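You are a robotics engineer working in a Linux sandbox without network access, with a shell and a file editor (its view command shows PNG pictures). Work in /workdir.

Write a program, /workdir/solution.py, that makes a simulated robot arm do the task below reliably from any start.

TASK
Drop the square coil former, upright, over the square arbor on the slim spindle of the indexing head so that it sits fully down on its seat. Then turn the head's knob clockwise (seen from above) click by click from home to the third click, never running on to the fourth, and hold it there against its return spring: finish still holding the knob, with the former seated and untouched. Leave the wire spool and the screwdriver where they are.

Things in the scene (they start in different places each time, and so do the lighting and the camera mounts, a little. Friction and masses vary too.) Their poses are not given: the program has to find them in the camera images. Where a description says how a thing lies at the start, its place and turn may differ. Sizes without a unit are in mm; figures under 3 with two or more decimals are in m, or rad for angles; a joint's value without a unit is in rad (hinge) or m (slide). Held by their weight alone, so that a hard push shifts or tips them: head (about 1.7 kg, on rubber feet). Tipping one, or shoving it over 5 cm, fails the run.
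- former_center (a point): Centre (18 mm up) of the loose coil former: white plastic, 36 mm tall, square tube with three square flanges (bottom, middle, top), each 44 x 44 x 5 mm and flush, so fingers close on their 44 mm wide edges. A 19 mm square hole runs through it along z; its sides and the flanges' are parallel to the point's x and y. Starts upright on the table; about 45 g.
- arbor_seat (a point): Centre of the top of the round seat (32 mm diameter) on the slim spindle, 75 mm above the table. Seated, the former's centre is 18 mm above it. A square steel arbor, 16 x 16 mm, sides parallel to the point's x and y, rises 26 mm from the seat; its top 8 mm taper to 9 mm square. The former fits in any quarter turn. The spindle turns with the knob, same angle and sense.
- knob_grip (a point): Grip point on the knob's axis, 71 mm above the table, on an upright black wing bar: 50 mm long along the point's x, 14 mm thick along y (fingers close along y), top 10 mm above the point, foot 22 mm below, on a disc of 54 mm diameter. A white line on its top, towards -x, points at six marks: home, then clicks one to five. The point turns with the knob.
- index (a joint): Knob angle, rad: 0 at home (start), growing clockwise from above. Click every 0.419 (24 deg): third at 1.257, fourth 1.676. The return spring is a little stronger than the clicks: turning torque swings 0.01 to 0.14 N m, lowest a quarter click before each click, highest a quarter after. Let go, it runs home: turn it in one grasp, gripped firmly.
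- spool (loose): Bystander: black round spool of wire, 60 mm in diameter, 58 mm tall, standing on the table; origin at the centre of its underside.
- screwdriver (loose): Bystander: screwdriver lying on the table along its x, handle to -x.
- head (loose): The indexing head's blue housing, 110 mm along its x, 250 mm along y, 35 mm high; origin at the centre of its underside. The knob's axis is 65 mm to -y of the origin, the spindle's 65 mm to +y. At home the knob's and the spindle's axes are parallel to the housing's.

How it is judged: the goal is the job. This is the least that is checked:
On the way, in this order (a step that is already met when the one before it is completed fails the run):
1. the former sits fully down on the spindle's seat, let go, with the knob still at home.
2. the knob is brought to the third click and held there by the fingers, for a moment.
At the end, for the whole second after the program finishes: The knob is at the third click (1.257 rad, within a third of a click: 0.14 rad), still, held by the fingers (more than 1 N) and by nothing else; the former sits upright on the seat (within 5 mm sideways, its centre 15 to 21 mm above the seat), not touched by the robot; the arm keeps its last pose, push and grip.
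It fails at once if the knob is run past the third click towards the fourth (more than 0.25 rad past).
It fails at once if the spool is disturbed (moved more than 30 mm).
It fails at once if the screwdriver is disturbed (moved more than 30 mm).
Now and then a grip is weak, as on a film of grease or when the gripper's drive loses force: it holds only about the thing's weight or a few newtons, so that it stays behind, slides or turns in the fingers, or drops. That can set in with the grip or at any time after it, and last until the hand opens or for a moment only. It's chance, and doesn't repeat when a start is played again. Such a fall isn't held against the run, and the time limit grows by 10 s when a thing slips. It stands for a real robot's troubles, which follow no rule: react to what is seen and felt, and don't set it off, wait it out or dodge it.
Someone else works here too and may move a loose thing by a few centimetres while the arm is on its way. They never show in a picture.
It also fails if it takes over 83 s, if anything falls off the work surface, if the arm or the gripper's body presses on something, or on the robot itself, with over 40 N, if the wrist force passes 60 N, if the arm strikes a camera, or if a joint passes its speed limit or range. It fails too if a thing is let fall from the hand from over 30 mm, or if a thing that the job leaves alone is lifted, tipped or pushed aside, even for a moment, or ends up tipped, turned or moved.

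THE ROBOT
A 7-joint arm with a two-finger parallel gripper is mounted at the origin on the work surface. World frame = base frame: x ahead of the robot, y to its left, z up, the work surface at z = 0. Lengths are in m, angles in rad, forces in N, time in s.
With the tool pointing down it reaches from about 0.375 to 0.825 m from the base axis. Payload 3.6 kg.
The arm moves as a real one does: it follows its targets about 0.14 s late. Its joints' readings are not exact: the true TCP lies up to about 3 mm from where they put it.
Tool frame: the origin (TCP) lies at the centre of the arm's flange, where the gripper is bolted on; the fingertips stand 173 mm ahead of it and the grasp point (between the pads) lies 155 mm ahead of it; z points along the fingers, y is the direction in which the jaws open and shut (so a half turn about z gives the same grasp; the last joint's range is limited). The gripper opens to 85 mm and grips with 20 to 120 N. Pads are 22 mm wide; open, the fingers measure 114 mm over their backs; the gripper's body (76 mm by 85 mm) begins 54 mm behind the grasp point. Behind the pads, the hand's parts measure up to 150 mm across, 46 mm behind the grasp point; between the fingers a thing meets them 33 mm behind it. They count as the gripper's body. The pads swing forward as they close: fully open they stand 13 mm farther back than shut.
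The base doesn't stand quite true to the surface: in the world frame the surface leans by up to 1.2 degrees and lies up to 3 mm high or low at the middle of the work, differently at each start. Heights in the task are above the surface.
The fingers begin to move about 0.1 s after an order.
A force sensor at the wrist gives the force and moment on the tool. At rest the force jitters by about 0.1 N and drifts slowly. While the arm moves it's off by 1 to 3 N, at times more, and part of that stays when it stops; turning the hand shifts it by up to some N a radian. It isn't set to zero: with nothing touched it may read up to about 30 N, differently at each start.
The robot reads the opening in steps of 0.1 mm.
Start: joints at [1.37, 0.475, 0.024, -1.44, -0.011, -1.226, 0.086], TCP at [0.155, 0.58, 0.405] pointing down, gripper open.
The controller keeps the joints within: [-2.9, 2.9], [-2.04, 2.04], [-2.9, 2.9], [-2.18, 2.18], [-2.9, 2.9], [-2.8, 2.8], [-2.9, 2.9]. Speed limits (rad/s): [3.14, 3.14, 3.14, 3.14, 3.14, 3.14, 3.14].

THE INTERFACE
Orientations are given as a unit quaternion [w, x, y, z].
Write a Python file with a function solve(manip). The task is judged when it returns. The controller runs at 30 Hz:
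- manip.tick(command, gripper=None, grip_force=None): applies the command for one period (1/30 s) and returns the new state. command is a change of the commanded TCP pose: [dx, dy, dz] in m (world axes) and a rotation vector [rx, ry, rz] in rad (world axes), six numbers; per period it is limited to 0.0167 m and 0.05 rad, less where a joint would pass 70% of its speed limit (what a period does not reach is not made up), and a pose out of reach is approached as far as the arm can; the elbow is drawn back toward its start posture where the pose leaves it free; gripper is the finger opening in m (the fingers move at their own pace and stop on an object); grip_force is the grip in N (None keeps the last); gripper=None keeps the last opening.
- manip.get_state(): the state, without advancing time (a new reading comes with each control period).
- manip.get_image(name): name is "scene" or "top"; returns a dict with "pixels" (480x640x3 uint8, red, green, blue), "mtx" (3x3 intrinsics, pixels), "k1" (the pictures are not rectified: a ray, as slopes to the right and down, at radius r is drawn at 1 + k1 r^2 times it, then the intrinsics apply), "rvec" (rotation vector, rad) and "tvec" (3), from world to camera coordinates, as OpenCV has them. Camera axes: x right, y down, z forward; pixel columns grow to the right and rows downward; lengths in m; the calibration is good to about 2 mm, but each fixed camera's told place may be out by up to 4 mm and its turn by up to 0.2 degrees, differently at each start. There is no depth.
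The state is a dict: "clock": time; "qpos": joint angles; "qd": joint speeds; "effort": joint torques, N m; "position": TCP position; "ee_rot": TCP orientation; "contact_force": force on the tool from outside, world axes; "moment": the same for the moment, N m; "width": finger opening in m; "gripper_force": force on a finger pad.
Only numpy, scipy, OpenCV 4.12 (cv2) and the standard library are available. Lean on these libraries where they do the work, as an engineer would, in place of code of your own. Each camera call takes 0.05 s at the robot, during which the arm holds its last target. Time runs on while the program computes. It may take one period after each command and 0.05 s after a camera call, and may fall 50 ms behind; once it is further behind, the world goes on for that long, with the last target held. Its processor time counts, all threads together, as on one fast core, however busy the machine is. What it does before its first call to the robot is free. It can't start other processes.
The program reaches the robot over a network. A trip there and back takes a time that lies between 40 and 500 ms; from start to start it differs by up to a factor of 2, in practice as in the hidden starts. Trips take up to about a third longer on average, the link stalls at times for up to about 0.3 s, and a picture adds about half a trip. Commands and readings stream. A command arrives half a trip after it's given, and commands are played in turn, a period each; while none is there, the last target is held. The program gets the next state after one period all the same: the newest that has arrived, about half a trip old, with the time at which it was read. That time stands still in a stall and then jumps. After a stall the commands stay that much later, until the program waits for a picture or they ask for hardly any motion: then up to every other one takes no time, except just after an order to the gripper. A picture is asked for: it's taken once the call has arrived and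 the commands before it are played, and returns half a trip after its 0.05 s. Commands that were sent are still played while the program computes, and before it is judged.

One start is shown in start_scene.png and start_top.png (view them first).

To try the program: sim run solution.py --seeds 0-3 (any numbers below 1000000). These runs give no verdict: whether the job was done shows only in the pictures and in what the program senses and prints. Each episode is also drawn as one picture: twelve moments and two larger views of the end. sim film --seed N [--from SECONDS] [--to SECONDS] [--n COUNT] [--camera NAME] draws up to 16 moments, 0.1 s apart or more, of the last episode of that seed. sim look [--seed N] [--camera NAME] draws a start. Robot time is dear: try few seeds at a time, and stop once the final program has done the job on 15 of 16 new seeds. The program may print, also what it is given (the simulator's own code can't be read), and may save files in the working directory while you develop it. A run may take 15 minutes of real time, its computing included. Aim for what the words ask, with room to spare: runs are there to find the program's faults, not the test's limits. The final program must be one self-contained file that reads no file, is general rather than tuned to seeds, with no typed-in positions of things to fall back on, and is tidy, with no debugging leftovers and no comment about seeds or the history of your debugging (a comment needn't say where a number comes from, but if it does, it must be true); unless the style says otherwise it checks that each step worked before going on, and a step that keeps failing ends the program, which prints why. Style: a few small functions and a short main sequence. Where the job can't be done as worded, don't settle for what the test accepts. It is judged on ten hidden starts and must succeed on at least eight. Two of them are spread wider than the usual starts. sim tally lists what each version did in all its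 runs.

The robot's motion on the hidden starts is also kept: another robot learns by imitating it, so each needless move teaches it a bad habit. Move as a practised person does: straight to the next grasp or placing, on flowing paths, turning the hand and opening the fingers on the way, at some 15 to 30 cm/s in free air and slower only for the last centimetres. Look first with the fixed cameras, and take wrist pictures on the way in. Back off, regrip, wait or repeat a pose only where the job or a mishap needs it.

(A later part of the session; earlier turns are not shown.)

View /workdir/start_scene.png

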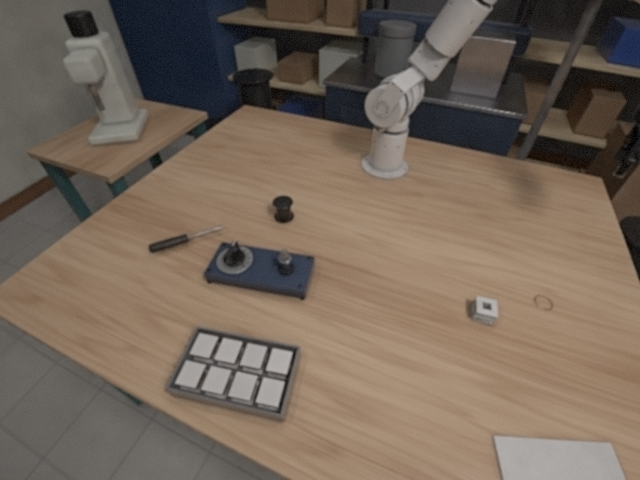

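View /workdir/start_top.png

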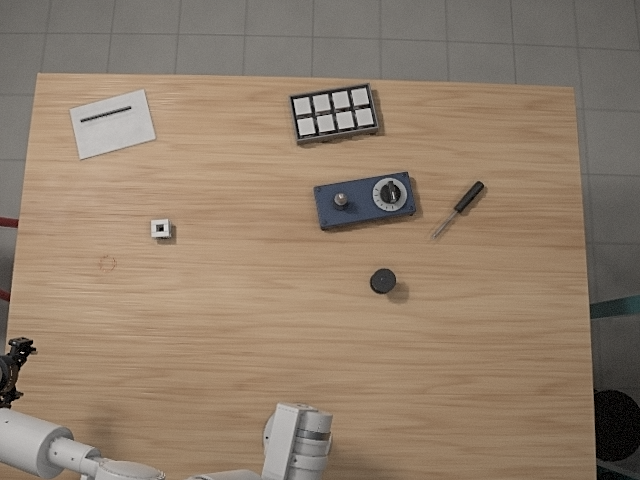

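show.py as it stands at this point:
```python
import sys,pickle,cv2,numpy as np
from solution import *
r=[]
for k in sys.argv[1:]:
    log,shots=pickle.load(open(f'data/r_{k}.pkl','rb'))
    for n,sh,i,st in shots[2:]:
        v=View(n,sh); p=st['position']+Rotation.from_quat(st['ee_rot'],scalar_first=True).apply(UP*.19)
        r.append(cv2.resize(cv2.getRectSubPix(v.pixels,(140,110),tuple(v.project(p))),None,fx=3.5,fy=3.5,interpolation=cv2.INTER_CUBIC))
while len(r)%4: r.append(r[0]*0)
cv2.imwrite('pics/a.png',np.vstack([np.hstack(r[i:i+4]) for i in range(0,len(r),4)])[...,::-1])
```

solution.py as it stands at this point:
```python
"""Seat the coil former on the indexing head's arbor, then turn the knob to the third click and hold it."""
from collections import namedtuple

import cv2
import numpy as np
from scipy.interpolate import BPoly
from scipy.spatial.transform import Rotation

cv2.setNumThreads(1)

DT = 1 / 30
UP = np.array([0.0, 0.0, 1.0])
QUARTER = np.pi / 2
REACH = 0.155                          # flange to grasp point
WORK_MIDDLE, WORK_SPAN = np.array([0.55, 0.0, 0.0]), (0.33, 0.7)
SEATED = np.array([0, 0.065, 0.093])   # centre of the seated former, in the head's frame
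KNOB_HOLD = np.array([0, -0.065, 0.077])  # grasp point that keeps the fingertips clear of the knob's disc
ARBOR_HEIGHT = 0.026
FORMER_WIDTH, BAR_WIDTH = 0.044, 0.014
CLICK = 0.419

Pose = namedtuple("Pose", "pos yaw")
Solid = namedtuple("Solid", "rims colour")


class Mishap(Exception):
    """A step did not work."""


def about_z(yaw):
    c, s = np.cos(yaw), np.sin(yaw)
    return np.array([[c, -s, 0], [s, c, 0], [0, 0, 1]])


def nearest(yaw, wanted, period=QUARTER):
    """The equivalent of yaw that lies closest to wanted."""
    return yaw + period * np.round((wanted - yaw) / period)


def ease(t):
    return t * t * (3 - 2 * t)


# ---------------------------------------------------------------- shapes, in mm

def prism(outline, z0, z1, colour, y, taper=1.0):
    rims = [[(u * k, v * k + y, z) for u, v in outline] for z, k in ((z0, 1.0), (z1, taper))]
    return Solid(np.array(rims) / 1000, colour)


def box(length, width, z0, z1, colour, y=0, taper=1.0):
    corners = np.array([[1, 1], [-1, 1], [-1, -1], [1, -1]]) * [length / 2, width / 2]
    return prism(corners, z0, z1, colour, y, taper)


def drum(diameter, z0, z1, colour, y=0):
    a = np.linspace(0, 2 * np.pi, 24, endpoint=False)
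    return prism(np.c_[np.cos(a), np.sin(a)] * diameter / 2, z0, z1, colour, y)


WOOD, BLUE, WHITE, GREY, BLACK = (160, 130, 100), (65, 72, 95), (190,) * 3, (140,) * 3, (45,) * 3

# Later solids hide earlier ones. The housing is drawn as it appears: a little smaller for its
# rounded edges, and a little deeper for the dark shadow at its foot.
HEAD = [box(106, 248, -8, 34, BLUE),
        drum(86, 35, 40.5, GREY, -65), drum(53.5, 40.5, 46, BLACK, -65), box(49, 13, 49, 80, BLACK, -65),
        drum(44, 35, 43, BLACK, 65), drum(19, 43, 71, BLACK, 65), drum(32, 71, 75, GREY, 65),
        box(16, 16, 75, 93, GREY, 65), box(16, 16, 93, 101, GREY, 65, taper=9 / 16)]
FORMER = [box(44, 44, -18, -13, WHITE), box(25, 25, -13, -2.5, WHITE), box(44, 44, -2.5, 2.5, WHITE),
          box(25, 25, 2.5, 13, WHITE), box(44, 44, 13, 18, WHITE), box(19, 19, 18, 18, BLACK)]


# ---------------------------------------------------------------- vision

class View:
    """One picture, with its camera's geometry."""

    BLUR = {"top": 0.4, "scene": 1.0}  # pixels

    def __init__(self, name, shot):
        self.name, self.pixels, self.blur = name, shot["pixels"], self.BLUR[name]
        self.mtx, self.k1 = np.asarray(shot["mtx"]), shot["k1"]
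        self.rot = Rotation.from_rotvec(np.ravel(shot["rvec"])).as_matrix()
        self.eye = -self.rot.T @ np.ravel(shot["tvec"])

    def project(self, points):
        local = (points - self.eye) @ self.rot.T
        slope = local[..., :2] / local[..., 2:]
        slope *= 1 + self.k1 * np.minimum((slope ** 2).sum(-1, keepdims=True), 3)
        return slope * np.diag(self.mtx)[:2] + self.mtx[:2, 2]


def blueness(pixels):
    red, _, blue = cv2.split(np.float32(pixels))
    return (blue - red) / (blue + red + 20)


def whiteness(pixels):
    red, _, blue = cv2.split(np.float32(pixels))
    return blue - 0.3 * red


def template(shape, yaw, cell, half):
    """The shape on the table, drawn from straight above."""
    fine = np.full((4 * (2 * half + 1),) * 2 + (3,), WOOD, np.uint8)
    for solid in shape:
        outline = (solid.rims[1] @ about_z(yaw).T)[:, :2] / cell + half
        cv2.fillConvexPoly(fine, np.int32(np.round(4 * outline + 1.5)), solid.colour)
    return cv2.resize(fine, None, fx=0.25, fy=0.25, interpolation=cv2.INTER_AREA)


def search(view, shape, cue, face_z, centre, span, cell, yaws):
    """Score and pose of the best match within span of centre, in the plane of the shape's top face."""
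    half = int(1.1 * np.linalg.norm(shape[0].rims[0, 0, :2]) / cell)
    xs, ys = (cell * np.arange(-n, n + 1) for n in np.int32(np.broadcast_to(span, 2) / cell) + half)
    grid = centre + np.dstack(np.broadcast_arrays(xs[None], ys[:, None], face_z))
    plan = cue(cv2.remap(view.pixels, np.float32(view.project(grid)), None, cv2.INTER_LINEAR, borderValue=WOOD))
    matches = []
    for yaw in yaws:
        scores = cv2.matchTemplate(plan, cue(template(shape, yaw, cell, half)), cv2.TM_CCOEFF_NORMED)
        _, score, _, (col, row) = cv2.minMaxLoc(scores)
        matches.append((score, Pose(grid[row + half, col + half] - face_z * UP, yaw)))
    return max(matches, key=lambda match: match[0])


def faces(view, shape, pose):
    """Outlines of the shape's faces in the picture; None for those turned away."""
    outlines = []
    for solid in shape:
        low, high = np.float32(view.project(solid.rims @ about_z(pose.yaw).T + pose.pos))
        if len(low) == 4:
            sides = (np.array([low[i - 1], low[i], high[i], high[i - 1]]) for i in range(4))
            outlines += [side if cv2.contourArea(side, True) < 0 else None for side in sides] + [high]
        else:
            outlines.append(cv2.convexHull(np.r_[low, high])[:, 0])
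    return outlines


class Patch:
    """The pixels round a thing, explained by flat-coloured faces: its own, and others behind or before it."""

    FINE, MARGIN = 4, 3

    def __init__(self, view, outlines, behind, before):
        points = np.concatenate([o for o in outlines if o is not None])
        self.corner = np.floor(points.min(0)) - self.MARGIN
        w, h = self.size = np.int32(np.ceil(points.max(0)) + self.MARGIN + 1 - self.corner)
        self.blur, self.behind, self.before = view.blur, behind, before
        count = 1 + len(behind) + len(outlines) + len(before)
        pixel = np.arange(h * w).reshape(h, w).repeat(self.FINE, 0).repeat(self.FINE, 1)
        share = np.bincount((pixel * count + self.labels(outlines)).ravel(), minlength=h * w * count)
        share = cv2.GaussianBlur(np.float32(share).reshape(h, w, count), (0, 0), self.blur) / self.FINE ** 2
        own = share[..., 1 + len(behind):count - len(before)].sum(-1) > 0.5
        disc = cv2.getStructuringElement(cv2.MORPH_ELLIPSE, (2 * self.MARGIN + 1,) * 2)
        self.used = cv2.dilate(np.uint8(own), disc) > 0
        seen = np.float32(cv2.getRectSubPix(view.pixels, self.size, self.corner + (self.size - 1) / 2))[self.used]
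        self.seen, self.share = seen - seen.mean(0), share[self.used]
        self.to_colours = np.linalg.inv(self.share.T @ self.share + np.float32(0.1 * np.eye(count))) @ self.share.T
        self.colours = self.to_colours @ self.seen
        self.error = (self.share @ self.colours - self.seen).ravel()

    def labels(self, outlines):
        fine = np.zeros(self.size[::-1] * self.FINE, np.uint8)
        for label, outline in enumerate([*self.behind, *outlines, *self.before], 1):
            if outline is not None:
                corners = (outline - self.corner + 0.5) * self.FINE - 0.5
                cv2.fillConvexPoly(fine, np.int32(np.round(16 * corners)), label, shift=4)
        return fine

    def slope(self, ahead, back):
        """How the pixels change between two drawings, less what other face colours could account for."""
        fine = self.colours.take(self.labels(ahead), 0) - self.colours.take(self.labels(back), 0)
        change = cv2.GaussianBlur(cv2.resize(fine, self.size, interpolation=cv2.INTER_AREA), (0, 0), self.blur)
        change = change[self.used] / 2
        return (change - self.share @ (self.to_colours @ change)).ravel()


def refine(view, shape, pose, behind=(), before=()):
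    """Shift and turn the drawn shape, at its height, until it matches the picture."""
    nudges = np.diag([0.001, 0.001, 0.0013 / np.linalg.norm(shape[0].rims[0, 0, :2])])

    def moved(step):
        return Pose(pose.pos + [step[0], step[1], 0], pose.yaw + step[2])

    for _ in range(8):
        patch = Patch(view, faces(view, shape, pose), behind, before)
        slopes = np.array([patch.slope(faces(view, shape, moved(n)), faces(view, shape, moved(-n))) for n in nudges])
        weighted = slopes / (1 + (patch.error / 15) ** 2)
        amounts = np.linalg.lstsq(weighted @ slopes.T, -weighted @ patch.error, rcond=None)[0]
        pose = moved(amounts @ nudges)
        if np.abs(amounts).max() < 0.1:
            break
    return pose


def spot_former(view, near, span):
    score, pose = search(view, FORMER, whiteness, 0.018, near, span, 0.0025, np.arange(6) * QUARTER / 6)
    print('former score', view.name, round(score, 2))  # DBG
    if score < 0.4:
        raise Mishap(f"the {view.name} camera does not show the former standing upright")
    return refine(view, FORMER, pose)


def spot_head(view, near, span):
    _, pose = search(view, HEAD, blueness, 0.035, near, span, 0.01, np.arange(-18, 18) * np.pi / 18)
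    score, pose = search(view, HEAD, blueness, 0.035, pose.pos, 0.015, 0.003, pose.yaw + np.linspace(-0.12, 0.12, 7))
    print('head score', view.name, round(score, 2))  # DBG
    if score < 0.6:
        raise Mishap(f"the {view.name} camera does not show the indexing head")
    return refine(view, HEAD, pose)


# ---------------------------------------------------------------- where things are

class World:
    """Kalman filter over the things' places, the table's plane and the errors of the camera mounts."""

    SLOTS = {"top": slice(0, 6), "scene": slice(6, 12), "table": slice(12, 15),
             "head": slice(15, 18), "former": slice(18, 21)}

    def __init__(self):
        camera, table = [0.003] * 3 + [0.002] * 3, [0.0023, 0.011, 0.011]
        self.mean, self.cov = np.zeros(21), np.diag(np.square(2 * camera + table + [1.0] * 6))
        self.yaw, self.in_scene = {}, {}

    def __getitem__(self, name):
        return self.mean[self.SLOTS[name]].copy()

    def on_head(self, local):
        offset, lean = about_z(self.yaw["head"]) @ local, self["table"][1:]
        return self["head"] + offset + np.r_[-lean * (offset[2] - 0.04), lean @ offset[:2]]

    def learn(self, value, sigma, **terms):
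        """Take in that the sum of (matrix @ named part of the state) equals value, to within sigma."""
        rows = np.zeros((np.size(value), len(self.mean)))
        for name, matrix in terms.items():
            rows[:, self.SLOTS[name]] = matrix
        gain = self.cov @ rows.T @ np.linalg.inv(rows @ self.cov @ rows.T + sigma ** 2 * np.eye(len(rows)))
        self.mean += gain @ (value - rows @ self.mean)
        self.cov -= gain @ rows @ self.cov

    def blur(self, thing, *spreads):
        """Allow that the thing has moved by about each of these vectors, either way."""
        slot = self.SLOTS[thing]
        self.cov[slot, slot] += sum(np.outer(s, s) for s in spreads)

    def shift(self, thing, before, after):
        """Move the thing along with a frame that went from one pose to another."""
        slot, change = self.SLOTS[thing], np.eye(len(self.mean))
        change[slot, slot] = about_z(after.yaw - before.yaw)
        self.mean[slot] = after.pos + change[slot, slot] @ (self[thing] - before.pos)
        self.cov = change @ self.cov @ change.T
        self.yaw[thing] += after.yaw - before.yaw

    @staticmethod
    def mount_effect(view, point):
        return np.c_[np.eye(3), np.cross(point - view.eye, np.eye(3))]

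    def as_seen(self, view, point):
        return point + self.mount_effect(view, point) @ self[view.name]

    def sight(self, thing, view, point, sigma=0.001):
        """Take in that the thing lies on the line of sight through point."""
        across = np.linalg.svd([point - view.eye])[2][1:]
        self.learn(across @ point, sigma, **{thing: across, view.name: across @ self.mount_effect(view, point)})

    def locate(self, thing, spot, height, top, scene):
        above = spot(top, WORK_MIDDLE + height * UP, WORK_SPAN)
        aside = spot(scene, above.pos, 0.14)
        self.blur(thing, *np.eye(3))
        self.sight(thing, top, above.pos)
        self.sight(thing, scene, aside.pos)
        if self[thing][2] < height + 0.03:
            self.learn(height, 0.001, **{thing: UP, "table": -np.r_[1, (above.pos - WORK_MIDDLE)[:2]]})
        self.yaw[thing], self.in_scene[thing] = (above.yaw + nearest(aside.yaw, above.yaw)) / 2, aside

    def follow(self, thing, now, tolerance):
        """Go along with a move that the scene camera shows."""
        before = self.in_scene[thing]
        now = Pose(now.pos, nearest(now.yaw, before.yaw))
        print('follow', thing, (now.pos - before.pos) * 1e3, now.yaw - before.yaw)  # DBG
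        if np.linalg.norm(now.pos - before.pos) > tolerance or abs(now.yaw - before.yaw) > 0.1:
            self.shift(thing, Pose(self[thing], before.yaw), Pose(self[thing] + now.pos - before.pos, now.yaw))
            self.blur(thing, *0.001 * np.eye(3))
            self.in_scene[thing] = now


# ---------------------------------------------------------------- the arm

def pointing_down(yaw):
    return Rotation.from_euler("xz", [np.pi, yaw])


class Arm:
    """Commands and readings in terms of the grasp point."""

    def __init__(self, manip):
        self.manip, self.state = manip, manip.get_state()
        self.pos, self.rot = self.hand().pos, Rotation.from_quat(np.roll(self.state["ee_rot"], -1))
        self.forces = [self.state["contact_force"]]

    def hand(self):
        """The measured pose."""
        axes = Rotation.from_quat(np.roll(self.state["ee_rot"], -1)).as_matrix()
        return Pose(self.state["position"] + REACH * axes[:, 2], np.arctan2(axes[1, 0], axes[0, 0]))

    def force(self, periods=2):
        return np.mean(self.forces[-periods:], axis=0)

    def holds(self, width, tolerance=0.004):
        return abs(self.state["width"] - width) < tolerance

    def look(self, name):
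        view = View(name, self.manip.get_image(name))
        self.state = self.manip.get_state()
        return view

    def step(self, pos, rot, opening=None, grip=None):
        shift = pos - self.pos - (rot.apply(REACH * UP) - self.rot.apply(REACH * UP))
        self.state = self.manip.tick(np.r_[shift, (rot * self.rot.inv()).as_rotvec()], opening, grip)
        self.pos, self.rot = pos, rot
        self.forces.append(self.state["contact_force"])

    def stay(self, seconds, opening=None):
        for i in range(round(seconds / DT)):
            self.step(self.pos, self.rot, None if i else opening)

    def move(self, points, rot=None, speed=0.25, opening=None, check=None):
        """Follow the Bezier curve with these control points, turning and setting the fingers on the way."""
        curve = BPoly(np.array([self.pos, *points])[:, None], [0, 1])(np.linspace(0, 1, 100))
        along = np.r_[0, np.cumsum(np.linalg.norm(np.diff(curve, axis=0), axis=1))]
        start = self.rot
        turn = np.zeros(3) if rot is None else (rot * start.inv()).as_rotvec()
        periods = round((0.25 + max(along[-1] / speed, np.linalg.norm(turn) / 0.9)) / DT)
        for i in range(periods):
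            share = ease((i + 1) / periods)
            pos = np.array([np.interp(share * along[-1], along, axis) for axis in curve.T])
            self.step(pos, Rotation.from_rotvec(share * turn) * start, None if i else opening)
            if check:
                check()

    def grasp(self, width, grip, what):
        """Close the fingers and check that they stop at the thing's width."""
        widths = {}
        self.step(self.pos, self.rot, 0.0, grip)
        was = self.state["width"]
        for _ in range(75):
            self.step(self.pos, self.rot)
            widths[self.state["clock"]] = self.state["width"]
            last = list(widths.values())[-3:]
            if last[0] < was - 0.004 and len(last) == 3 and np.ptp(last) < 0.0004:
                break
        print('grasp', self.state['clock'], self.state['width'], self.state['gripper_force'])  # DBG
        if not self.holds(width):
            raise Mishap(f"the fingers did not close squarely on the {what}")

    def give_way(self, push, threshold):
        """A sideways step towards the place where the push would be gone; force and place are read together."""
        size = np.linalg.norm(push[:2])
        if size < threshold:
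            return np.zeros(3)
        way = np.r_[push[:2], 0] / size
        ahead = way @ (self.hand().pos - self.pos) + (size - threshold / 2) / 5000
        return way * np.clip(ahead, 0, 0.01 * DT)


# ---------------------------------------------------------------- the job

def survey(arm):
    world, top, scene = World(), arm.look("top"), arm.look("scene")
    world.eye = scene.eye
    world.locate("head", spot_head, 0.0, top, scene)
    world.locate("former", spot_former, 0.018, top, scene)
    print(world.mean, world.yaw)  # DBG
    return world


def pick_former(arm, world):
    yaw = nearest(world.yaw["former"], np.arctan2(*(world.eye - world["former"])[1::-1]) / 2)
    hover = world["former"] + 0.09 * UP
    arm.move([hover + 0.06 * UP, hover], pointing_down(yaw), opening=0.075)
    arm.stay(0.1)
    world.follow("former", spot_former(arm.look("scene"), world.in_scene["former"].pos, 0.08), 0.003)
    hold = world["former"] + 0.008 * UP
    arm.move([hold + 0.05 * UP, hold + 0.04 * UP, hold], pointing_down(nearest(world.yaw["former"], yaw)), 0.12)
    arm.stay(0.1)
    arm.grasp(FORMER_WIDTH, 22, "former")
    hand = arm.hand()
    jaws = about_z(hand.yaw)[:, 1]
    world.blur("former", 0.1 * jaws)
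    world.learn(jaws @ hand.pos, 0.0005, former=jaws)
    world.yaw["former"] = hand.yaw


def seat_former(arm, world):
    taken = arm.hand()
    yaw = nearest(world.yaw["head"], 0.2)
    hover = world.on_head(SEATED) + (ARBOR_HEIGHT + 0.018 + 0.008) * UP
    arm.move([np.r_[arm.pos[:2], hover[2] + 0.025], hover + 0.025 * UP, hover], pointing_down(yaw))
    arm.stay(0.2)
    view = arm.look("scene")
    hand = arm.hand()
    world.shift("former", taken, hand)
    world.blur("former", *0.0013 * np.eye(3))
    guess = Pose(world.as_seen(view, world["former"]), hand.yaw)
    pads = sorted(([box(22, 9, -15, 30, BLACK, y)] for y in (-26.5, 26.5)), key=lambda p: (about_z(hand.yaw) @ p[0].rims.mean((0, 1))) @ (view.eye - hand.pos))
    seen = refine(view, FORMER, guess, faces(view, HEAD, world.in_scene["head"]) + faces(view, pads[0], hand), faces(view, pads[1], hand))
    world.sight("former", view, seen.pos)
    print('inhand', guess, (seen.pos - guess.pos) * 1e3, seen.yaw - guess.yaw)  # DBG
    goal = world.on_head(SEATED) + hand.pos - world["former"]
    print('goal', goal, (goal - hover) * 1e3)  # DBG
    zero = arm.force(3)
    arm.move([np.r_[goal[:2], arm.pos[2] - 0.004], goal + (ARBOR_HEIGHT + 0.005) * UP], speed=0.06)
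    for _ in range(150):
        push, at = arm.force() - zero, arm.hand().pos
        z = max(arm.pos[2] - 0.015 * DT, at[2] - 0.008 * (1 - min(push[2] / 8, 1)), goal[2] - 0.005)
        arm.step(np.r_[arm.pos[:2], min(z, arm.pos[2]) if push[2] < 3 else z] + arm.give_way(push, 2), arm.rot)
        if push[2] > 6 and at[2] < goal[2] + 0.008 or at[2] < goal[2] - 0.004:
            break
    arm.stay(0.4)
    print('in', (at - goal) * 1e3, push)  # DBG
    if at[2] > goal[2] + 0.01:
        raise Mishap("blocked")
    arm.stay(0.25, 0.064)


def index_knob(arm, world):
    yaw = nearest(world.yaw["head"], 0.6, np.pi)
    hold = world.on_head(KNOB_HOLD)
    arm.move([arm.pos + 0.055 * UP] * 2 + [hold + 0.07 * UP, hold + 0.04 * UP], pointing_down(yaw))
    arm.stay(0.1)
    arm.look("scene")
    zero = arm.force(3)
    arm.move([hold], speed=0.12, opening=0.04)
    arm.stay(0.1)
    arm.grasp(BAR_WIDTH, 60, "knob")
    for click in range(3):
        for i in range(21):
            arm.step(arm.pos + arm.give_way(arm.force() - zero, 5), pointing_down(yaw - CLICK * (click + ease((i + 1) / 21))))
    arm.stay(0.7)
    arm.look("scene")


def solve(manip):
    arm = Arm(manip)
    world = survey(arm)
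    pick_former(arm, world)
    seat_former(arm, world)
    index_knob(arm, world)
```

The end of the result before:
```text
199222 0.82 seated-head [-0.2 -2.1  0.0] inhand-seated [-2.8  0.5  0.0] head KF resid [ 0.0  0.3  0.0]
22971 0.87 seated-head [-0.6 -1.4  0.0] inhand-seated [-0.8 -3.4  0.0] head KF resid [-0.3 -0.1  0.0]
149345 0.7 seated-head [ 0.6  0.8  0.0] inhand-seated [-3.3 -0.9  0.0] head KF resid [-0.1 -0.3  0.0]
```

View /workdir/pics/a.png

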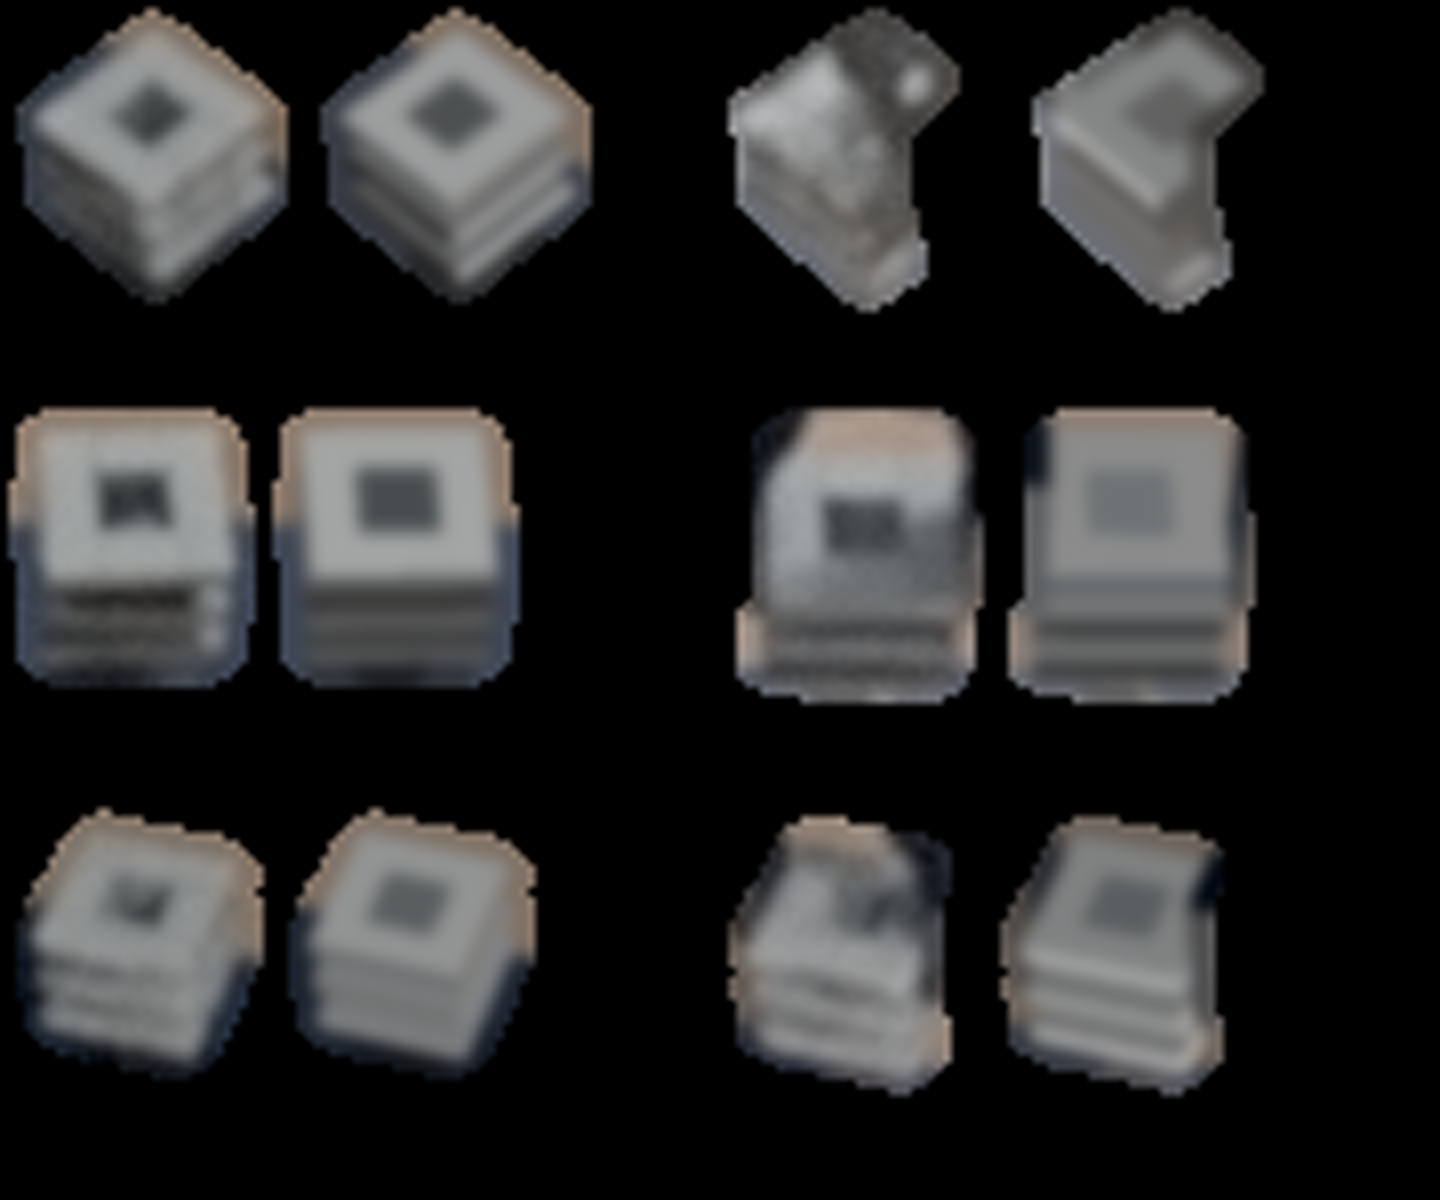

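```bash
cd /workdir; python3 - <<'E'
s=open('solution.py').read()
s=s.replace('''def prism(outline, z0, z1, colour, y, taper=1.0):
    rims = [[(u * k, v * k + y, z) for u, v in outline] for z, k in ((z0, 1.0), (z1, taper))]''','''def prism(outline, z0, z1, colour, y, taper=1.0, lean=0):
    rims = [[(u, v + y, z0) for u, v in outline], [(u * taper, v * taper + y + lean, z1) for u, v in outline]]''')
s=s.replace("colour, y=0, taper=1.0):","colour, y=0, **slant):").replace("prism(corners, z0, z1, colour, y, taper)","prism(corners, z0, z1, colour, y, **slant)")
s=s.replace('''box(19, 19, 18, 18, BLACK)]
''','''box(19, 19, 18, 18, BLACK)]
# The fingers as they hold the former, in its frame.
FINGERS = {side: [box(22, 8, -7, 31, BLACK, 26 * side), box(18, 20, 24, 46, BLACK, 33 * side, lean=17 * side),
                  box(38, 14, 42, 90, BLACK, 49 * side, lean=-36 * side)] for side in (-1, 1)}
''')
s=s.replace('''def spot_head(''','''def detail(pixels):
    """Edges and stripes, with the broad shading taken out."""
    shade = np.log(np.maximum(whiteness(pixels), 0) + 40)
    return shade - cv2.GaussianBlur(shade, (0, 0), 10)


def spot_held_former(view, guess):
    """A point on the line of sight to the former in the fingers, where it is shaded and partly hidden."""
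    zoom, half, slack = 4, 28, 9
    middle = view.project(guess.pos)
    crop = cv2.getRectSubPix(view.pixels, (2 * (half + slack) + 1,) * 2, middle)
    crop = cv2.resize(crop, None, fx=zoom, fy=zoom, interpolation=cv2.INTER_CUBIC)
    near = 1 if about_z(guess.yaw)[:, 1] @ (view.eye - guess.pos) > 0 else -1
    shades = [*[145] * 4, 115, *[90] * 5] * 2 + [*[145] * 4, 150, *[80] * 5]
    drawing = np.full((zoom * (2 * half + 1),) * 2 + (4,), (*WOOD, 0), np.uint8)
    for shape in (FINGERS[-near], FORMER, FINGERS[near]):
        for outline, shade in zip(faces(view, shape, guess), shades):
            if outline is not None:
                corners = np.int32(np.round((outline - middle + half + 0.5) * zoom - 0.5))
                cv2.fillConvexPoly(drawing, corners, (shade, shade, shade, 1) if shape is FORMER else (*BLACK, 0))
    mask = cv2.dilate(np.float32(drawing[..., 3]), cv2.getStructuringElement(cv2.MORPH_ELLIPSE, (17, 17)))
    drawing = cv2.GaussianBlur(drawing[..., :3], (0, 0), zoom * view.blur)
    _, score, _, place = cv2.minMaxLoc(cv2.matchTemplate(detail(crop), detail(drawing), cv2.TM_CCOEFF_NORMED, mask=mask))
    print('held score', round(score, 2), np.array(place) / zoom - slack)  # DBG
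    spot_held_former.dbg = crop, drawing, place, score  # DBG
    per_metre = (view.project(guess.pos + 0.001 * view.rot[:2]) - middle) / 0.001
    return guess.pos + np.linalg.solve(per_metre.T, np.array(place) / zoom - slack) @ view.rot[:2]


def spot_head(''')
open('solution.py','w').write(s)
E
cat > t10.py <<'E'
from solution import *
import solution,pickle,sys,time,glob
np.set_printoptions(precision=1,suppress=True,linewidth=200,floatmode='fixed',sign=' ')
solution.print=lambda *a:None
def hand(st):
    a=Arm.__new__(Arm);a.state=st;return a.hand()
r=[]
for f in sys.argv[1:]:
    log,shots=pickle.load(open(f,'rb'))
    for n,sh,i,st in shots:
        if abs(st['width']-.044)>.002: continue
        v=View(n,sh);h=hand(st);g=Pose(h.pos-.008*UP,h.yaw);t=time.process_time()
        p=spot_held_former(v,g); crop,dr,pl,sc=spot_held_former.dbg; print(f,round(sc,2),np.array(pl)/4-9,round(time.process_time()-t,3))
        c=crop[pl[1]:pl[1]+228,pl[0]:pl[0]+228]; big=lambda c:cv2.resize(c[34:194,34:194],None,fx=2,fy=2); o=big(c)
        for k,q in enumerate(faces(v,FORMER,Pose(p,h.yaw))):
            if q is not None and k in(0,1,2,3,10,11,12,13,24,29): cv2.polylines(o,[np.int32((q-v.project(p)+20)*8)],True,(0,255,0))
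        r.append(np.hstack([big(c),o,big(dr)]))
while len(r)%2: r.append(r[0]*0)
cv2.imwrite('pics/a.png',np.vstack([np.hstack(r[i:i+2]) for i in range(0,len(r),2)])[...,::-1])
E
python3 t10.py old/*
```

View /workdir/pics/a.png

```text
old/r_149345.pkl 0.64 [ 0.5  1.5] 0.02
old/r_199222.pkl 0.56 [ 0.0 -2.5] 0.018
old/r_22971.pkl 0.57 [-0.2  1.0] 0.016
```

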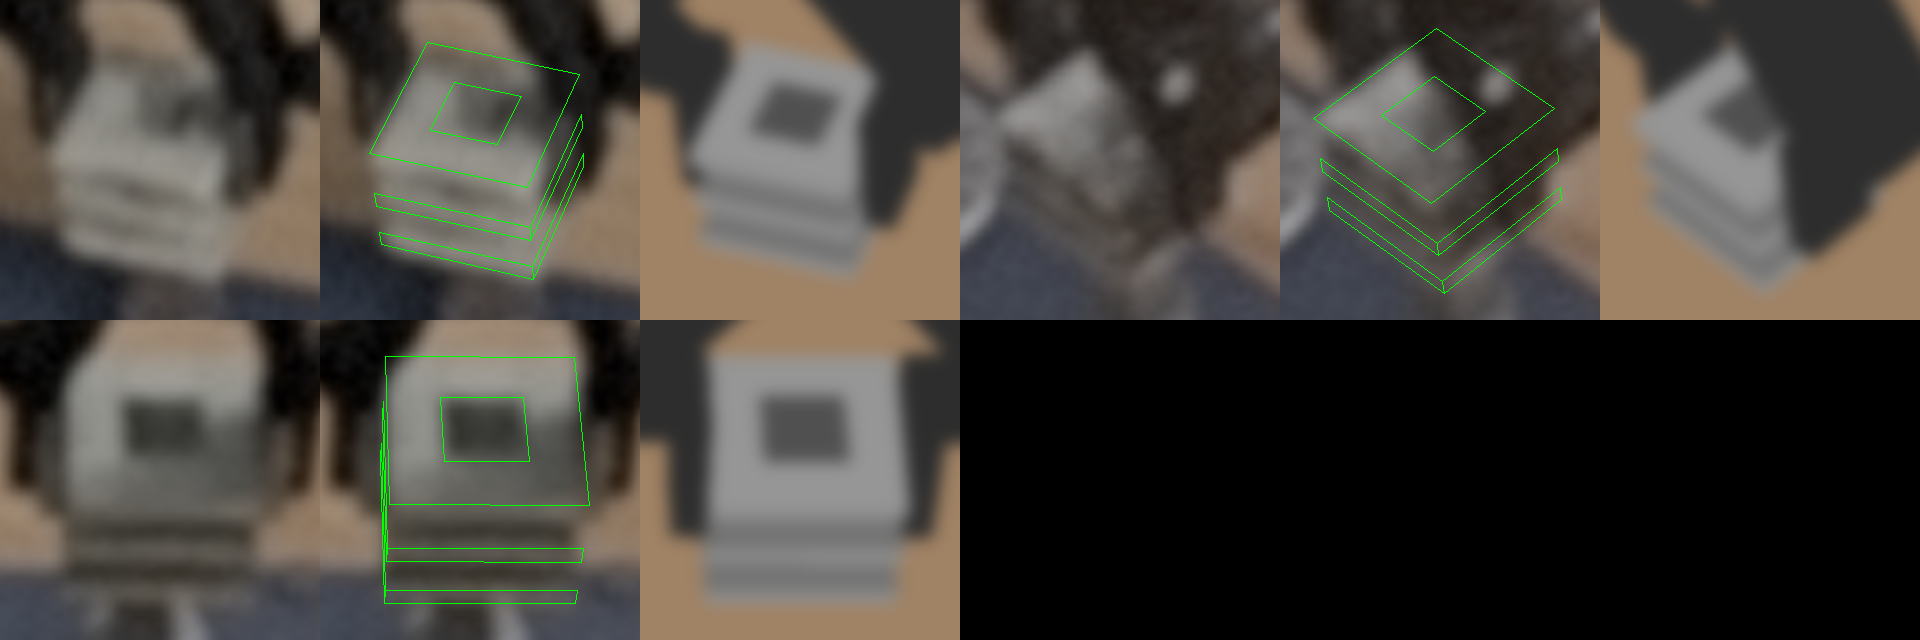

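```bash
cd /workdir; python3 - <<'E'
s=open('solution.py').read()
s=s[:s.index("# ---------------------------------------------------------------- the arm")]
s=s.replace("WORK_MIDDLE, WORK_SPAN =","START_TCP = np.array([0.155, 0.58, 0.405])  # as commanded; the reading sags by a few mm\nWORK_MIDDLE, WORK_SPAN =")
s=s.replace("ARBOR_HEIGHT = ","FORMER_HOLD = 0.008 * UP              # grasp point above the former's centre\nARBOR_HEIGHT = ").replace("CLICK = 0.419","FORMER_GRIP, KNOB_GRIP = 25, 60\nCLICK = 0.419\nTRIES = 4")
s+='''# ---------------------------------------------------------------- the arm

def pointing_down(yaw):
    return Rotation.from_euler("xz", [np.pi, yaw])


class Arm:
    """Commands and readings in terms of the grasp point."""

    STIFFNESS = 5000    # N/m, roughly, at the fingertips
    SENSOR = 0.179      # grasp point to force sensor

    def __init__(self, manip):
        self.manip, self.state = manip, manip.get_state()
        self.pos, self.rot = START_TCP - REACH * UP, pointing_down(self.hand().yaw)
        self.wrenches = []

    def hand(self):
        """The measured pose."""
        axes = Rotation.from_quat(np.roll(self.state["ee_rot"], -1)).as_matrix()
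        return Pose(self.state["position"] + REACH * axes[:, 2], np.arctan2(axes[1, 0], axes[0, 0]))

    def wrench(self, periods=2):
        return np.mean(self.wrenches[-periods:], axis=0)

    def look(self, name):
        view = View(name, self.manip.get_image(name))
        self.read(self.manip.get_state())
        return view

    def read(self, state):
        self.state = state
        self.wrenches.append(np.r_[state["contact_force"], state["moment"]])

    def step(self, pos, rot, opening=None, grip=None):
        shift = pos - self.pos - (rot.apply(REACH * UP) - self.rot.apply(REACH * UP))
        self.read(self.manip.tick(np.r_[shift, (rot * self.rot.inv()).as_rotvec()], opening, grip))
        self.pos, self.rot = pos, rot

    def stay(self, seconds, opening=None):
        for i in range(round(seconds / DT)):
            self.step(self.pos, self.rot, None if i else opening)

    def move(self, points, rot=None, speed=0.25, opening=None, stop=None):
        """Follow the Bezier curve with these control points, turning and setting the fingers on the way.

        Brakes and returns False once stop() is true."""
        curve = BPoly(np.array([self.pos, *points])[:, None], [0, 1])(np.linspace(0, 1, 100))
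        along = np.r_[0, np.cumsum(np.linalg.norm(np.diff(curve, axis=0), axis=1))]
        start = self.rot
        turn = np.zeros(3) if rot is None else (rot * start.inv()).as_rotvec()
        duration = 0.3 + max(along[-1] / speed, np.linalg.norm(turn) / 0.9)
        done, pace = 0.0, 1.0
        while done < 1 and pace > 0:
            done = min(done + pace * DT / duration, 1)
            pos = np.array([np.interp(ease(done) * along[-1], along, axis) for axis in curve.T])
            self.step(pos, Rotation.from_rotvec(ease(done) * turn) * start, opening)
            opening = None
            if pace < 1 or (stop and stop()):
                pace -= 0.125
        return pace == 1

    def grasp(self, width, grip, what):
        """Close the fingers and check that they stop at the thing's width."""
        widths, was = {}, self.state["width"]
        self.step(self.pos, self.rot, 0.0, grip)
        for _ in range(60):
            self.step(self.pos, self.rot)
            widths[self.state["clock"]] = self.state["width"]
            last = list(widths.values())[-3:]
            if len(last) == 3 and last[0] < min(was, width + 0.003) and np.ptp(last) < 0.0004:
                break
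        if abs(self.state["width"] - width) > 0.003:
            raise Mishap(f"the fingers did not close squarely on the {what}")

    def give_way(self, push, threshold):
        """A step towards where the push would be gone, reckoned from the place read with it, as both come late."""
        size = np.linalg.norm(push)
        if size < threshold:
            return np.zeros(3)
        ahead = push @ (self.hand().pos - self.pos) / size + (size - threshold / 2) / self.STIFFNESS
        return push / size * np.clip(ahead, 0.001 * DT, 0.01 * DT)


# ---------------------------------------------------------------- loading the former

def survey(arm):
    world = World(arm.look("top"), arm.look("scene"))
    world.locate("head", spot_head, 0.0)
    world.locate("former", spot_former, 0.018)
    print(world.mean[12:] * 1e3, world.yaw)  # DBG
    return world


def grasp_yaw(world, wanted):
    """The quarter turn of the former, near wanted, that has bare table under both open fingers."""
    footprint = np.array([(x, side * y, 0) for x in (-0.018, 0, 0.018) for y in (0.045, 0.062) for side in (-1, 1)])

    def cost(yaw):
        points = world["former"] + footprint @ about_z(yaw).T
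        points = points[np.linalg.norm(points - world.first["former"], axis=1) > 0.042]
        cols, rows = np.int32(world.top.project(points)).clip(0, (639, 479)).T
        return abs(yaw - wanted) + 1.5 * np.sum(blueness(world.top.pixels[None, rows, cols]) > -0.06)

    return min(nearest(world.yaw["former"], wanted) + QUARTER * np.array([-1, 0, 1]), key=cost)


def pick_former(arm, world):
    """Come in with the gap between the fingers towards the scene camera, look again, and grip."""
    to_camera = world.scene.eye - world["former"]
    yaw = grasp_yaw(world, np.arctan2(to_camera[1], to_camera[0]) / 2)
    hover = world["former"] + 0.09 * UP
    arm.move([np.r_[hover[:2], max(hover[2], (hover[2] + arm.pos[2]) / 2)], hover], pointing_down(yaw), opening=0.075)
    world.follow("former", spot_former(arm.look("scene"), world.in_scene["former"].pos, 0.08), 0.003)
    hold = world["former"] + FORMER_HOLD
    arm.move([hold + 0.07 * UP, hold + 0.06 * UP, hold], pointing_down(grasp_yaw(world, yaw)), speed=0.15)
    arm.stay(0.1)
    arm.grasp(FORMER_WIDTH, FORMER_GRIP, "former")
    hand = arm.hand()
    jaws = about_z(hand.yaw)[:, 1]
    world.blur("former", 0.1 * jaws)
    world.learn(jaws @ hand.pos, 0.0005, former=jaws)


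def carry_former(arm, world):
    """Bring the former over the arbor. Returns the hand's pose when it left the table."""
    taken = arm.hand()
    hover = world.on_head(SEATED) + FORMER_HOLD + (ARBOR_HEIGHT + 0.02) * UP
    if not arm.move([np.r_[arm.pos[:2], hover[2] + 0.02], hover + 0.02 * UP, hover],
                    pointing_down(nearest(world.yaw["head"], 0.1)), stop=lambda: is_empty(arm)):
        raise Mishap("the former slipped out of the fingers")
    arm.stay(0.17)
    return taken


def is_empty(arm):
    return arm.state["width"] < FORMER_WIDTH - 0.006


def aim(arm, world, last_hand):
    """Look at the held former and at the head. Returns the grasp point at which the former is seated."""
    view, hand = arm.look("scene"), arm.hand()
    if is_empty(arm):
        raise Mishap("the former slipped out of the fingers")
    world.follow("head", spot_head(view, world.in_scene["head"].pos, 0.07), 0.007)
    world.shift("former", last_hand, hand)
    world.blur("former", *0.0013 * np.eye(3))
    expected = world.as_seen(view, world["former"])
    seen = spot_held_former(view, Pose(expected, hand.yaw))
    if seen[2] < expected[2] - 0.003:
        world.blur("former", 0.01 * UP)  # it has slid down the pads
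    before = world.on_head(SEATED) + hand.pos - world["former"]  # DBG
    world.sight("former", view, seen, 0.0013)
    print('aim', (world.on_head(SEATED) + hand.pos - world["former"] - before) * 1e3, (seen - expected) * 1e3)  # DBG
    return world.on_head(SEATED) + hand.pos - world["former"]


def lower(arm, goal, rest):
    """Go down to just above goal, slowly past the arbor's tip and yielding to its taper. False if it is stopped."""
    arm.move([np.r_[goal[:2], arm.pos[2]], goal + (ARBOR_HEIGHT + 0.003) * UP], speed=0.08)
    heights, touched = [], False
    while not is_empty(arm):
        push, off = (arm.wrench() - rest)[:3], arm.hand().pos - goal
        heights.append(off[2])
        if off[2] < 0.005 or (len(heights) > 45 and heights[-45] - off[2] < 0.0007):
            print('lower', round(arm.state['clock'], 1), len(heights), off * 1e3, push, touched)  # DBG
            return off[2] < 0.012
        touched = touched or np.linalg.norm(push) > 2
        aside = arm.give_way(push * [1, 1, 0], 2) if touched else -off * [1, 1, 0] * DT * (len(heights) > 6)
        lowest = max(off[2] - 0.011 * np.clip(1 - push[2] / 8, 0, 1), 0.001)
        speed = 0.016 if off[2] > ARBOR_HEIGHT - 0.005 else 0.03
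        arm.step(np.r_[arm.pos[:2], max(arm.pos[2] - speed * DT, goal[2] + lowest)] + aside, arm.rot)
    raise Mishap("the former slipped out of the fingers")


def side_of_contact(arm, rest):
    """Unit vector from the hand's axis towards where the former's underside was pressed hardest."""
    loads = np.array(arm.wrenches[-75:]) - rest
    load = loads[np.argsort(loads[:, 2])[-8:]].mean(0)
    moment = load[3:] + np.cross((arm.SENSOR + 0.018) * UP + FORMER_HOLD, load[:3])
    side = np.cross(UP, moment)
    print('contact', load, side / load[2] * 1e3)  # DBG
    return side / np.linalg.norm(side)


def seat_former(arm, world, taken):
    """Lower the former over the arbor and let go; if it lands on the tip, lift it and shift that way."""
    goal = aim(arm, world, taken)
    rest = arm.wrench(1)
    for _ in range(TRIES):
        looked = arm.hand()
        if lower(arm, goal, rest):
            break
        goal = np.r_[arm.hand().pos[:2], arm.hand().pos[2] - ARBOR_HEIGHT] + 0.005 * side_of_contact(arm, rest)
        arm.move([arm.pos + 0.015 * UP, goal + (ARBOR_HEIGHT + 0.008) * UP], speed=0.08)
    else:
        raise Mishap("the former does not go over the arbor")
    world.shift("former", looked, arm.hand())
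    world.learn((world.on_head(SEATED) - world["head"])[:2], 0.0015, former=np.eye(2, 3), head=-np.eye(2, 3))
    arm.stay(0.3, opening=0.064)


def go_over_knob(arm, world):
    hold = world.on_head(KNOB_HOLD)
    arm.move([arm.pos + 0.06 * UP] * 2 + [hold + 0.07 * UP, hold + 0.04 * UP], pointing_down(knob_yaw(world)), 0.2)


def check_seated(arm, world):
    view = arm.look("scene")
    world.follow("head", spot_head(view, world.in_scene["head"].pos, 0.07), 0.007)
    expected = world.as_seen(view, world.on_head(SEATED))
    off = spot_former(view, expected, 0.03).pos - expected
    print('seated', off * 1e3)  # DBG
    if np.linalg.norm(off) > 0.008:
        raise Mishap("the former is not down on the seat")


# ---------------------------------------------------------------- turning the knob

def knob_yaw(world):
    return nearest(world.yaw["head"], 1.5 * CLICK, np.pi)


def turn_knob(arm, world):
    """Grip the wing bar at home and turn it three clicks, easing into each, then hold it."""
    yaw, rest = knob_yaw(world), arm.wrench(1)
    hold = world.on_head(KNOB_HOLD)
    arm.move([np.r_[hold[:2], arm.pos[2]], hold], pointing_down(yaw), speed=0.12, opening=0.04)
    arm.stay(0.1)
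    arm.grasp(BAR_WIDTH, KNOB_GRIP, "knob")
    clicks = np.linspace(0, 3, 64)[1:]
    clicks -= np.sin(2 * np.pi * clicks) / (2 * np.pi) * np.where(abs(clicks - 1.5) < 1, 0.6, 1)
    loose = 0
    for click in [*clicks, *[3] * 24]:
        arm.step(arm.pos + arm.give_way((arm.wrench() - rest)[:3], 7), pointing_down(yaw - CLICK * click))
        loose = 0 if has_knob(arm) else loose + 1
        if loose > 10:
            break
    print('knob', arm.state['width'], arm.state['gripper_force'], yaw - arm.hand().yaw, arm.wrench() - rest, (arm.pos - hold) * 1e3)  # DBG
    if loose:
        raise Mishap("the knob slipped in the fingers")
    if abs(nearest(yaw - arm.hand().yaw - 3 * CLICK, 0, 2 * np.pi)) > 0.08:
        raise Mishap("the hand did not reach the third click")


def has_knob(arm):
    """The bar lies flat between the pads, so the knob is turned just as far as the hand."""
    return abs(arm.state["width"] - BAR_WIDTH + 0.001) < 0.002 and arm.state["gripper_force"] > 15


def solve(manip):
    arm = Arm(manip)
    world = survey(arm)
    for _ in range(TRIES):
        try:
            pick_former(arm, world)
            seat_former(arm, world, carry_former(arm, world))
            go_over_knob(arm, world)
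            check_seated(arm, world)
            break
        except Mishap as mishap:
            print(mishap)
            arm.move([arm.pos + 0.1 * UP, START_TCP - REACH * UP], opening=0.075)
            world = survey(arm)
    for _ in range(TRIES):
        try:
            turn_knob(arm, world)
            break
        except Mishap as mishap:
            print(mishap)
            arm.move([arm.pos], pointing_down(knob_yaw(world)), opening=0.064)
'''
s=s.replace('''    def __init__(self):
        camera,''','''    def __init__(self, top, scene):
        self.top, self.scene = top, scene
        camera,''').replace("self.yaw, self.in_scene = {}, {}","self.yaw, self.first, self.in_scene = {}, {}, {}")
s=s.replace("height, top, scene):","height):").replace("spot(top,","spot(self.top,").replace("spot(scene,","spot(self.scene,").replace("(thing, top,","(thing, self.top,").replace("(thing, scene,","(thing, self.scene,")
s=s.replace("        self.yaw[thing], self.in_scene[thing] = (above.yaw + nearest(aside.yaw, above.yaw)) / 2, aside","        self.yaw[thing] = (above.yaw + nearest(aside.yaw, above.yaw)) / 2\n        self.first[thing], self.in_scene[thing] = above.pos, aside")
open('solution.py','w').write(s)
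E
cat > run.sh <<'E'
cat solution.py ${2:-/dev/null} p_wrap.py > dev.py; sim run dev.py --seeds $1 > out.txt; grep -v "score top\|drawn, pic\|printed:" out.txt | sed 's/peaks (.*limit): //'
awk '/^seed [0-9]+:/{s=$2+0} /^ +log /{system("mv data/r_"$2".pkl data/r_"s".pkl")}' out.txt
E
rm data/r_*; bash run.sh 1-8
```

```text
seed 1: ran (16.92 s, 0.47 s of it while the program computed)
  {'wrist_N': 14.59, 'joint_speed': 0.4}
    head score scene 0.94
    former score scene 0.89
    [ -0.8389  -2.6335   1.2365 636.9023  10.2207  -1.2602 500.0012 206.6448  17.6279] {'head': 0.3143965861349245, 'former': 0.7668492162071685}
    former score scene 0.88
    follow former [ 0.0366 -0.3155  0.    ] 0.010204771249519462
    head score scene 0.9
    follow head [ 0.0156 -0.1909  0.    ] -0.0034947332476831794
    held score 0.56 [2.   1.25]
    aim [-1.6077 -3.7958  0.1043] [ 0.4638  4.0772 -1.579 ]
    lower 9.4 48 [-1.2858 -1.6807  4.7962] [-1.569  -0.1805  0.5512] True
    head score scene 0.89
    follow head [1.4334 0.1484 0.    ] -0.01790760084955073
    former score scene 0.9
    seated [0.2027 0.4952 0.    ]
    knob 0.01269 62.791950702667236 1.2608006977267536 [-1.6015  2.1517  8.8549 -0.2751 -0.0285  0.1905] [-0.0656  0.1696  2.4328]
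    log 22971
seed 2: ran (19.11 s, 0.51 s of it while the program computed)
  {'wrist_N': 13.22, 'joint_speed': 0.26}; upsets: ['former was moved 19 mm at 2.8 s']
    head score scene 0.93
    former score scene 0.85
    [  -0.0594   -1.87     13.8434  574.5904 -187.3443   -2.9306  493.6217  393.1317   23.689 ] {'head': -0.28501497715845636, 'former': 0.8591073149925033}
    former score scene 0.81
    follow former [ 16.9148 -10.0418   0.    ] -0.04152559753405427
    head score scene 0.87
    follow head [1.2084 1.8128 0.    ] 0.008389513022223238
    held score 0.58 [-1.    0.75]
    aim [-1.6921  0.7423  0.4415] [ 1.9199 -1.5865 -1.087 ]
    lower 11.2 59 [-0.4273 -2.4544  4.6508] [-1.4665 -3.5421  1.6697] True
    head score scene 0.9
    follow head [-0.0116  0.2554  0.    ] 0.002262638852456922
    former score scene 0.76
    seated [-1.9515  1.6893  0.    ]
    knob 0.01269 62.38445162773132 1.2579145295874432 [-4.5122  0.327   9.9095 -0.1601  0.3778  0.1486] [-0.2943 -0.1922  2.567 ]
    log 95180
seed 3: ran (18.08 s, 0.47 s of it while the program computed)
  {'wrist_N': 13.41, 'joint_speed': 0.25}; upsets: ['former was moved 25 mm at 2.1 s']
    head score scene 0.92
    former score scene 0.81
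    [  -0.6631    0.0571    1.3113  558.3116 -133.0427   -0.9522  448.0857  321.8663   17.737 ] {'head': 0.05906057271192991, 'former': 1.3556680750726486}
    former score scene 0.81
    follow former [-13.0551  21.0473   0.    ] -0.0014273852111759133
    head score scene 0.88
    follow head [-1.7731 -0.437   0.    ] -0.006128601652320154
    held score 0.62 [-0.25  0.25]
    aim [-0.3309  0.3093  0.3124] [ 0.5738 -0.3711 -0.3552]
    lower 10.3 57 [-1.2816 -2.3868  4.3974] [-1.5713 -0.4615  0.5624] True
    head score scene 0.89
    follow head [0.1357 0.2227 0.    ] -0.008975568600729171
    former score scene 0.71
    seated [-2.8526  1.5984  0.    ]
    knob 0.01269 62.447365522384644 1.2591150801567175 [-1.9694 -1.1227  8.1762  0.3567 -0.1858  0.127 ] [-0.045   0.4247  2.6558]
    log 149345
seed 4: ran (17.11 s, 0.57 s of it while the program computed)
  {'wrist_N': 16.25, 'joint_speed': 0.26}
    head score scene 0.94
    former score scene 0.9
    [  0.3114  -0.5041   2.6592 626.454   36.3927   0.332  533.0737 251.0077  19.0754] {'head': -0.29830478957625284, 'former': 0.802340664619369}
    former score scene 0.89
    follow former [-0.1207 -0.1614  0.    ] 0.0028729697189039394
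    head score scene 0.87
    follow head [-0.652  -0.4472  0.    ] 0.0002987010026676007
    held score 0.65 [-1.   -0.75]
    aim [ 0.9204  1.748  -0.1313] [-0.3276 -2.1046  1.0083]
    lower 9.5 46 [ 0.0498 -0.5119  4.675 ] [-0.5871 -0.3078  0.2867] False
    head score scene 0.91
    follow head [-0.0814  0.2205  0.    ] -0.002765920942063793
    former score scene 0.87
    seated [0.3819 1.2991 0.    ]
    knob 0.012825 61.99651837348938 1.2557144422083977 [-0.2603 -0.4205  8.6995 -0.4024  0.6364  0.2264] [ 2.6468 -0.2714  2.9026]
    log 487432
seed 5: ran (15.98 s, 0.5 s of it while the program computed)
  {'wrist_N': 17.06, 'joint_speed': 0.24}
    head score scene 0.94
    former score scene 0.88
    [ -0.0834  -7.3179  14.6295 540.0517  38.5903   0.1656 384.2391 345.1922  24.6088] {'head': -0.15085407779477913, 'former': 0.2808772815422754}
    former score scene 0.76
    follow former [ 1.59   -1.0632  0.    ] -0.020306325635961353
    head score scene 0.89
    follow head [0.0373 0.2174 0.    ] -0.00430289483754398
    held score 0.56 [-1.25  0.  ]
    aim [-0.623   2.0615  0.1876] [ 0.9393 -2.364  -0.0802]
    lower 8.6 44 [ 0.232  -1.2424  4.3196] [-0.1572 -0.6861  0.4187] True
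    head score scene 0.9
    follow head [0.3636 0.2673 0.    ] -0.005519847224620733
    former score scene 0.87
    seated [-2.0078  1.9036  0.    ]
    knob 0.01269 59.19151425361633 1.261322548306036 [-1.1299 -2.3261 -9.6896 -0.1741  0.3644 -0.6138] [-1.7465 -1.5518  2.6779]
    log 151668
seed 6: ran (18.56 s, 0.46 s of it while the program computed)
  {'wrist_N': 11.18, 'joint_speed': 0.31}
    head score scene 0.93
    former score scene 0.92
    [  -0.1529   -0.6288   -1.151   577.8379 -133.2314   -0.0021  686.1448  193.1882   17.5016] {'head': -0.09224776192302522, 'former': 0.7652003628386607}
    former score scene 0.87
    follow former [-0.0506 -0.327   0.    ] 0.0017643654143278953
    head score scene 0.89
    follow head [-0.7209  0.5657  0.    ] 0.0037126792482741755
    held score 0.64 [-1.25  0.75]
    aim [-1.0976  1.2759  0.7063] [ 1.9459 -2.0905 -1.0883]
    lower 10.5 52 [-1.3487 -0.466   4.7123] [-3.1607  0.2903  0.3811] True
    head score scene 0.9
    follow head [0.1119 1.2677 0.    ] 0.0026556682479720456
    former score scene 0.86
    seated [-1.8858  0.8497  0.    ]
    knob 0.01269 62.423890829086304 1.2610809290217513 [-4.1697 -6.9792  6.6133 -1.2656  0.6156  0.3154] [-0.5648 -1.2976  3.0108]
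    log 436661
seed 7: ran (18.33 s, 0.49 s of it while the program computed)
  {'wrist_N': 12.66, 'joint_speed': 0.24}
    head score scene 0.93
    former score scene 0.8
    [  0.4687  -2.1701  11.6008 563.5449 -23.4642   0.0083 477.7312 406.337   23.5588] {'head': -0.17851561238460123, 'former': -0.117186079597313}
    former score scene 0.78
    follow former [-0.2335  0.0108  0.    ] -0.003569756996057022
    head score scene 0.86
    follow head [-0.3456  0.0336  0.    ] 0.0012622899273734278
    held score 0.73 [-2.25 -0.5 ]
    aim [-0.1345  3.657  -0.0956] [ 0.8094 -4.3491  0.675 ]
    lower 10.2 59 [-0.6138 -3.6748  4.325 ] [-0.9889 -4.8764  0.2325] True
    head score scene 0.89
    follow head [-0.4637  0.322   0.    ] -0.005475164730106952
    former score scene 0.77
    seated [-1.4084  0.675   0.    ]
    knob 0.012825 60.34596920013428 1.2590634582934837 [-3.1159 -1.1886 -3.7256  0.2553  0.0696  0.118 ] [-0.0224 -0.2571  2.2956]
    log 512232
seed 8: ran (17.17 s, 0.47 s of it while the program computed)
  {'wrist_N': 16.66, 'joint_speed': 0.24}; upsets: ['former was moved 16 mm at 2.9 s']
    head score scene 0.9
    former score scene 0.87
    [ -0.8537   0.0795  -0.8671 564.0537 -22.9684  -0.9481 505.5484 226.6391  16.9027] {'head': 0.1932993861369146, 'former': 0.723124714039157}
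    former score scene 0.86
    follow former [ 9.1737 13.2839  0.    ] -5.4164193196371e-05
    head score scene 0.87
    follow head [ 0.1085 -0.7273  0.    ] 0.010814989407275377
    held score 0.54 [ 0.   -0.75]
    aim [ 0.6771  0.0971 -0.7483] [-1.0057 -0.3493  1.1426]
    lower 9.3 45 [-0.3472 -0.2616  4.9039] [-2.9223  0.0328  0.4098] True
    head score scene 0.85
    follow head [ 0.0688 -0.7306  0.    ] -0.0072564355890427645
    former score scene 0.84
    seated [-1.7839 -0.4484  0.    ]
    knob 0.01269 61.871729493141174 1.2616421869729966 [ 0.9195 -3.6916  3.77   -1.2277  0.1308  0.162 ] [-0.0137 -0.3636  2.5013]
    log 4806
8 run
```

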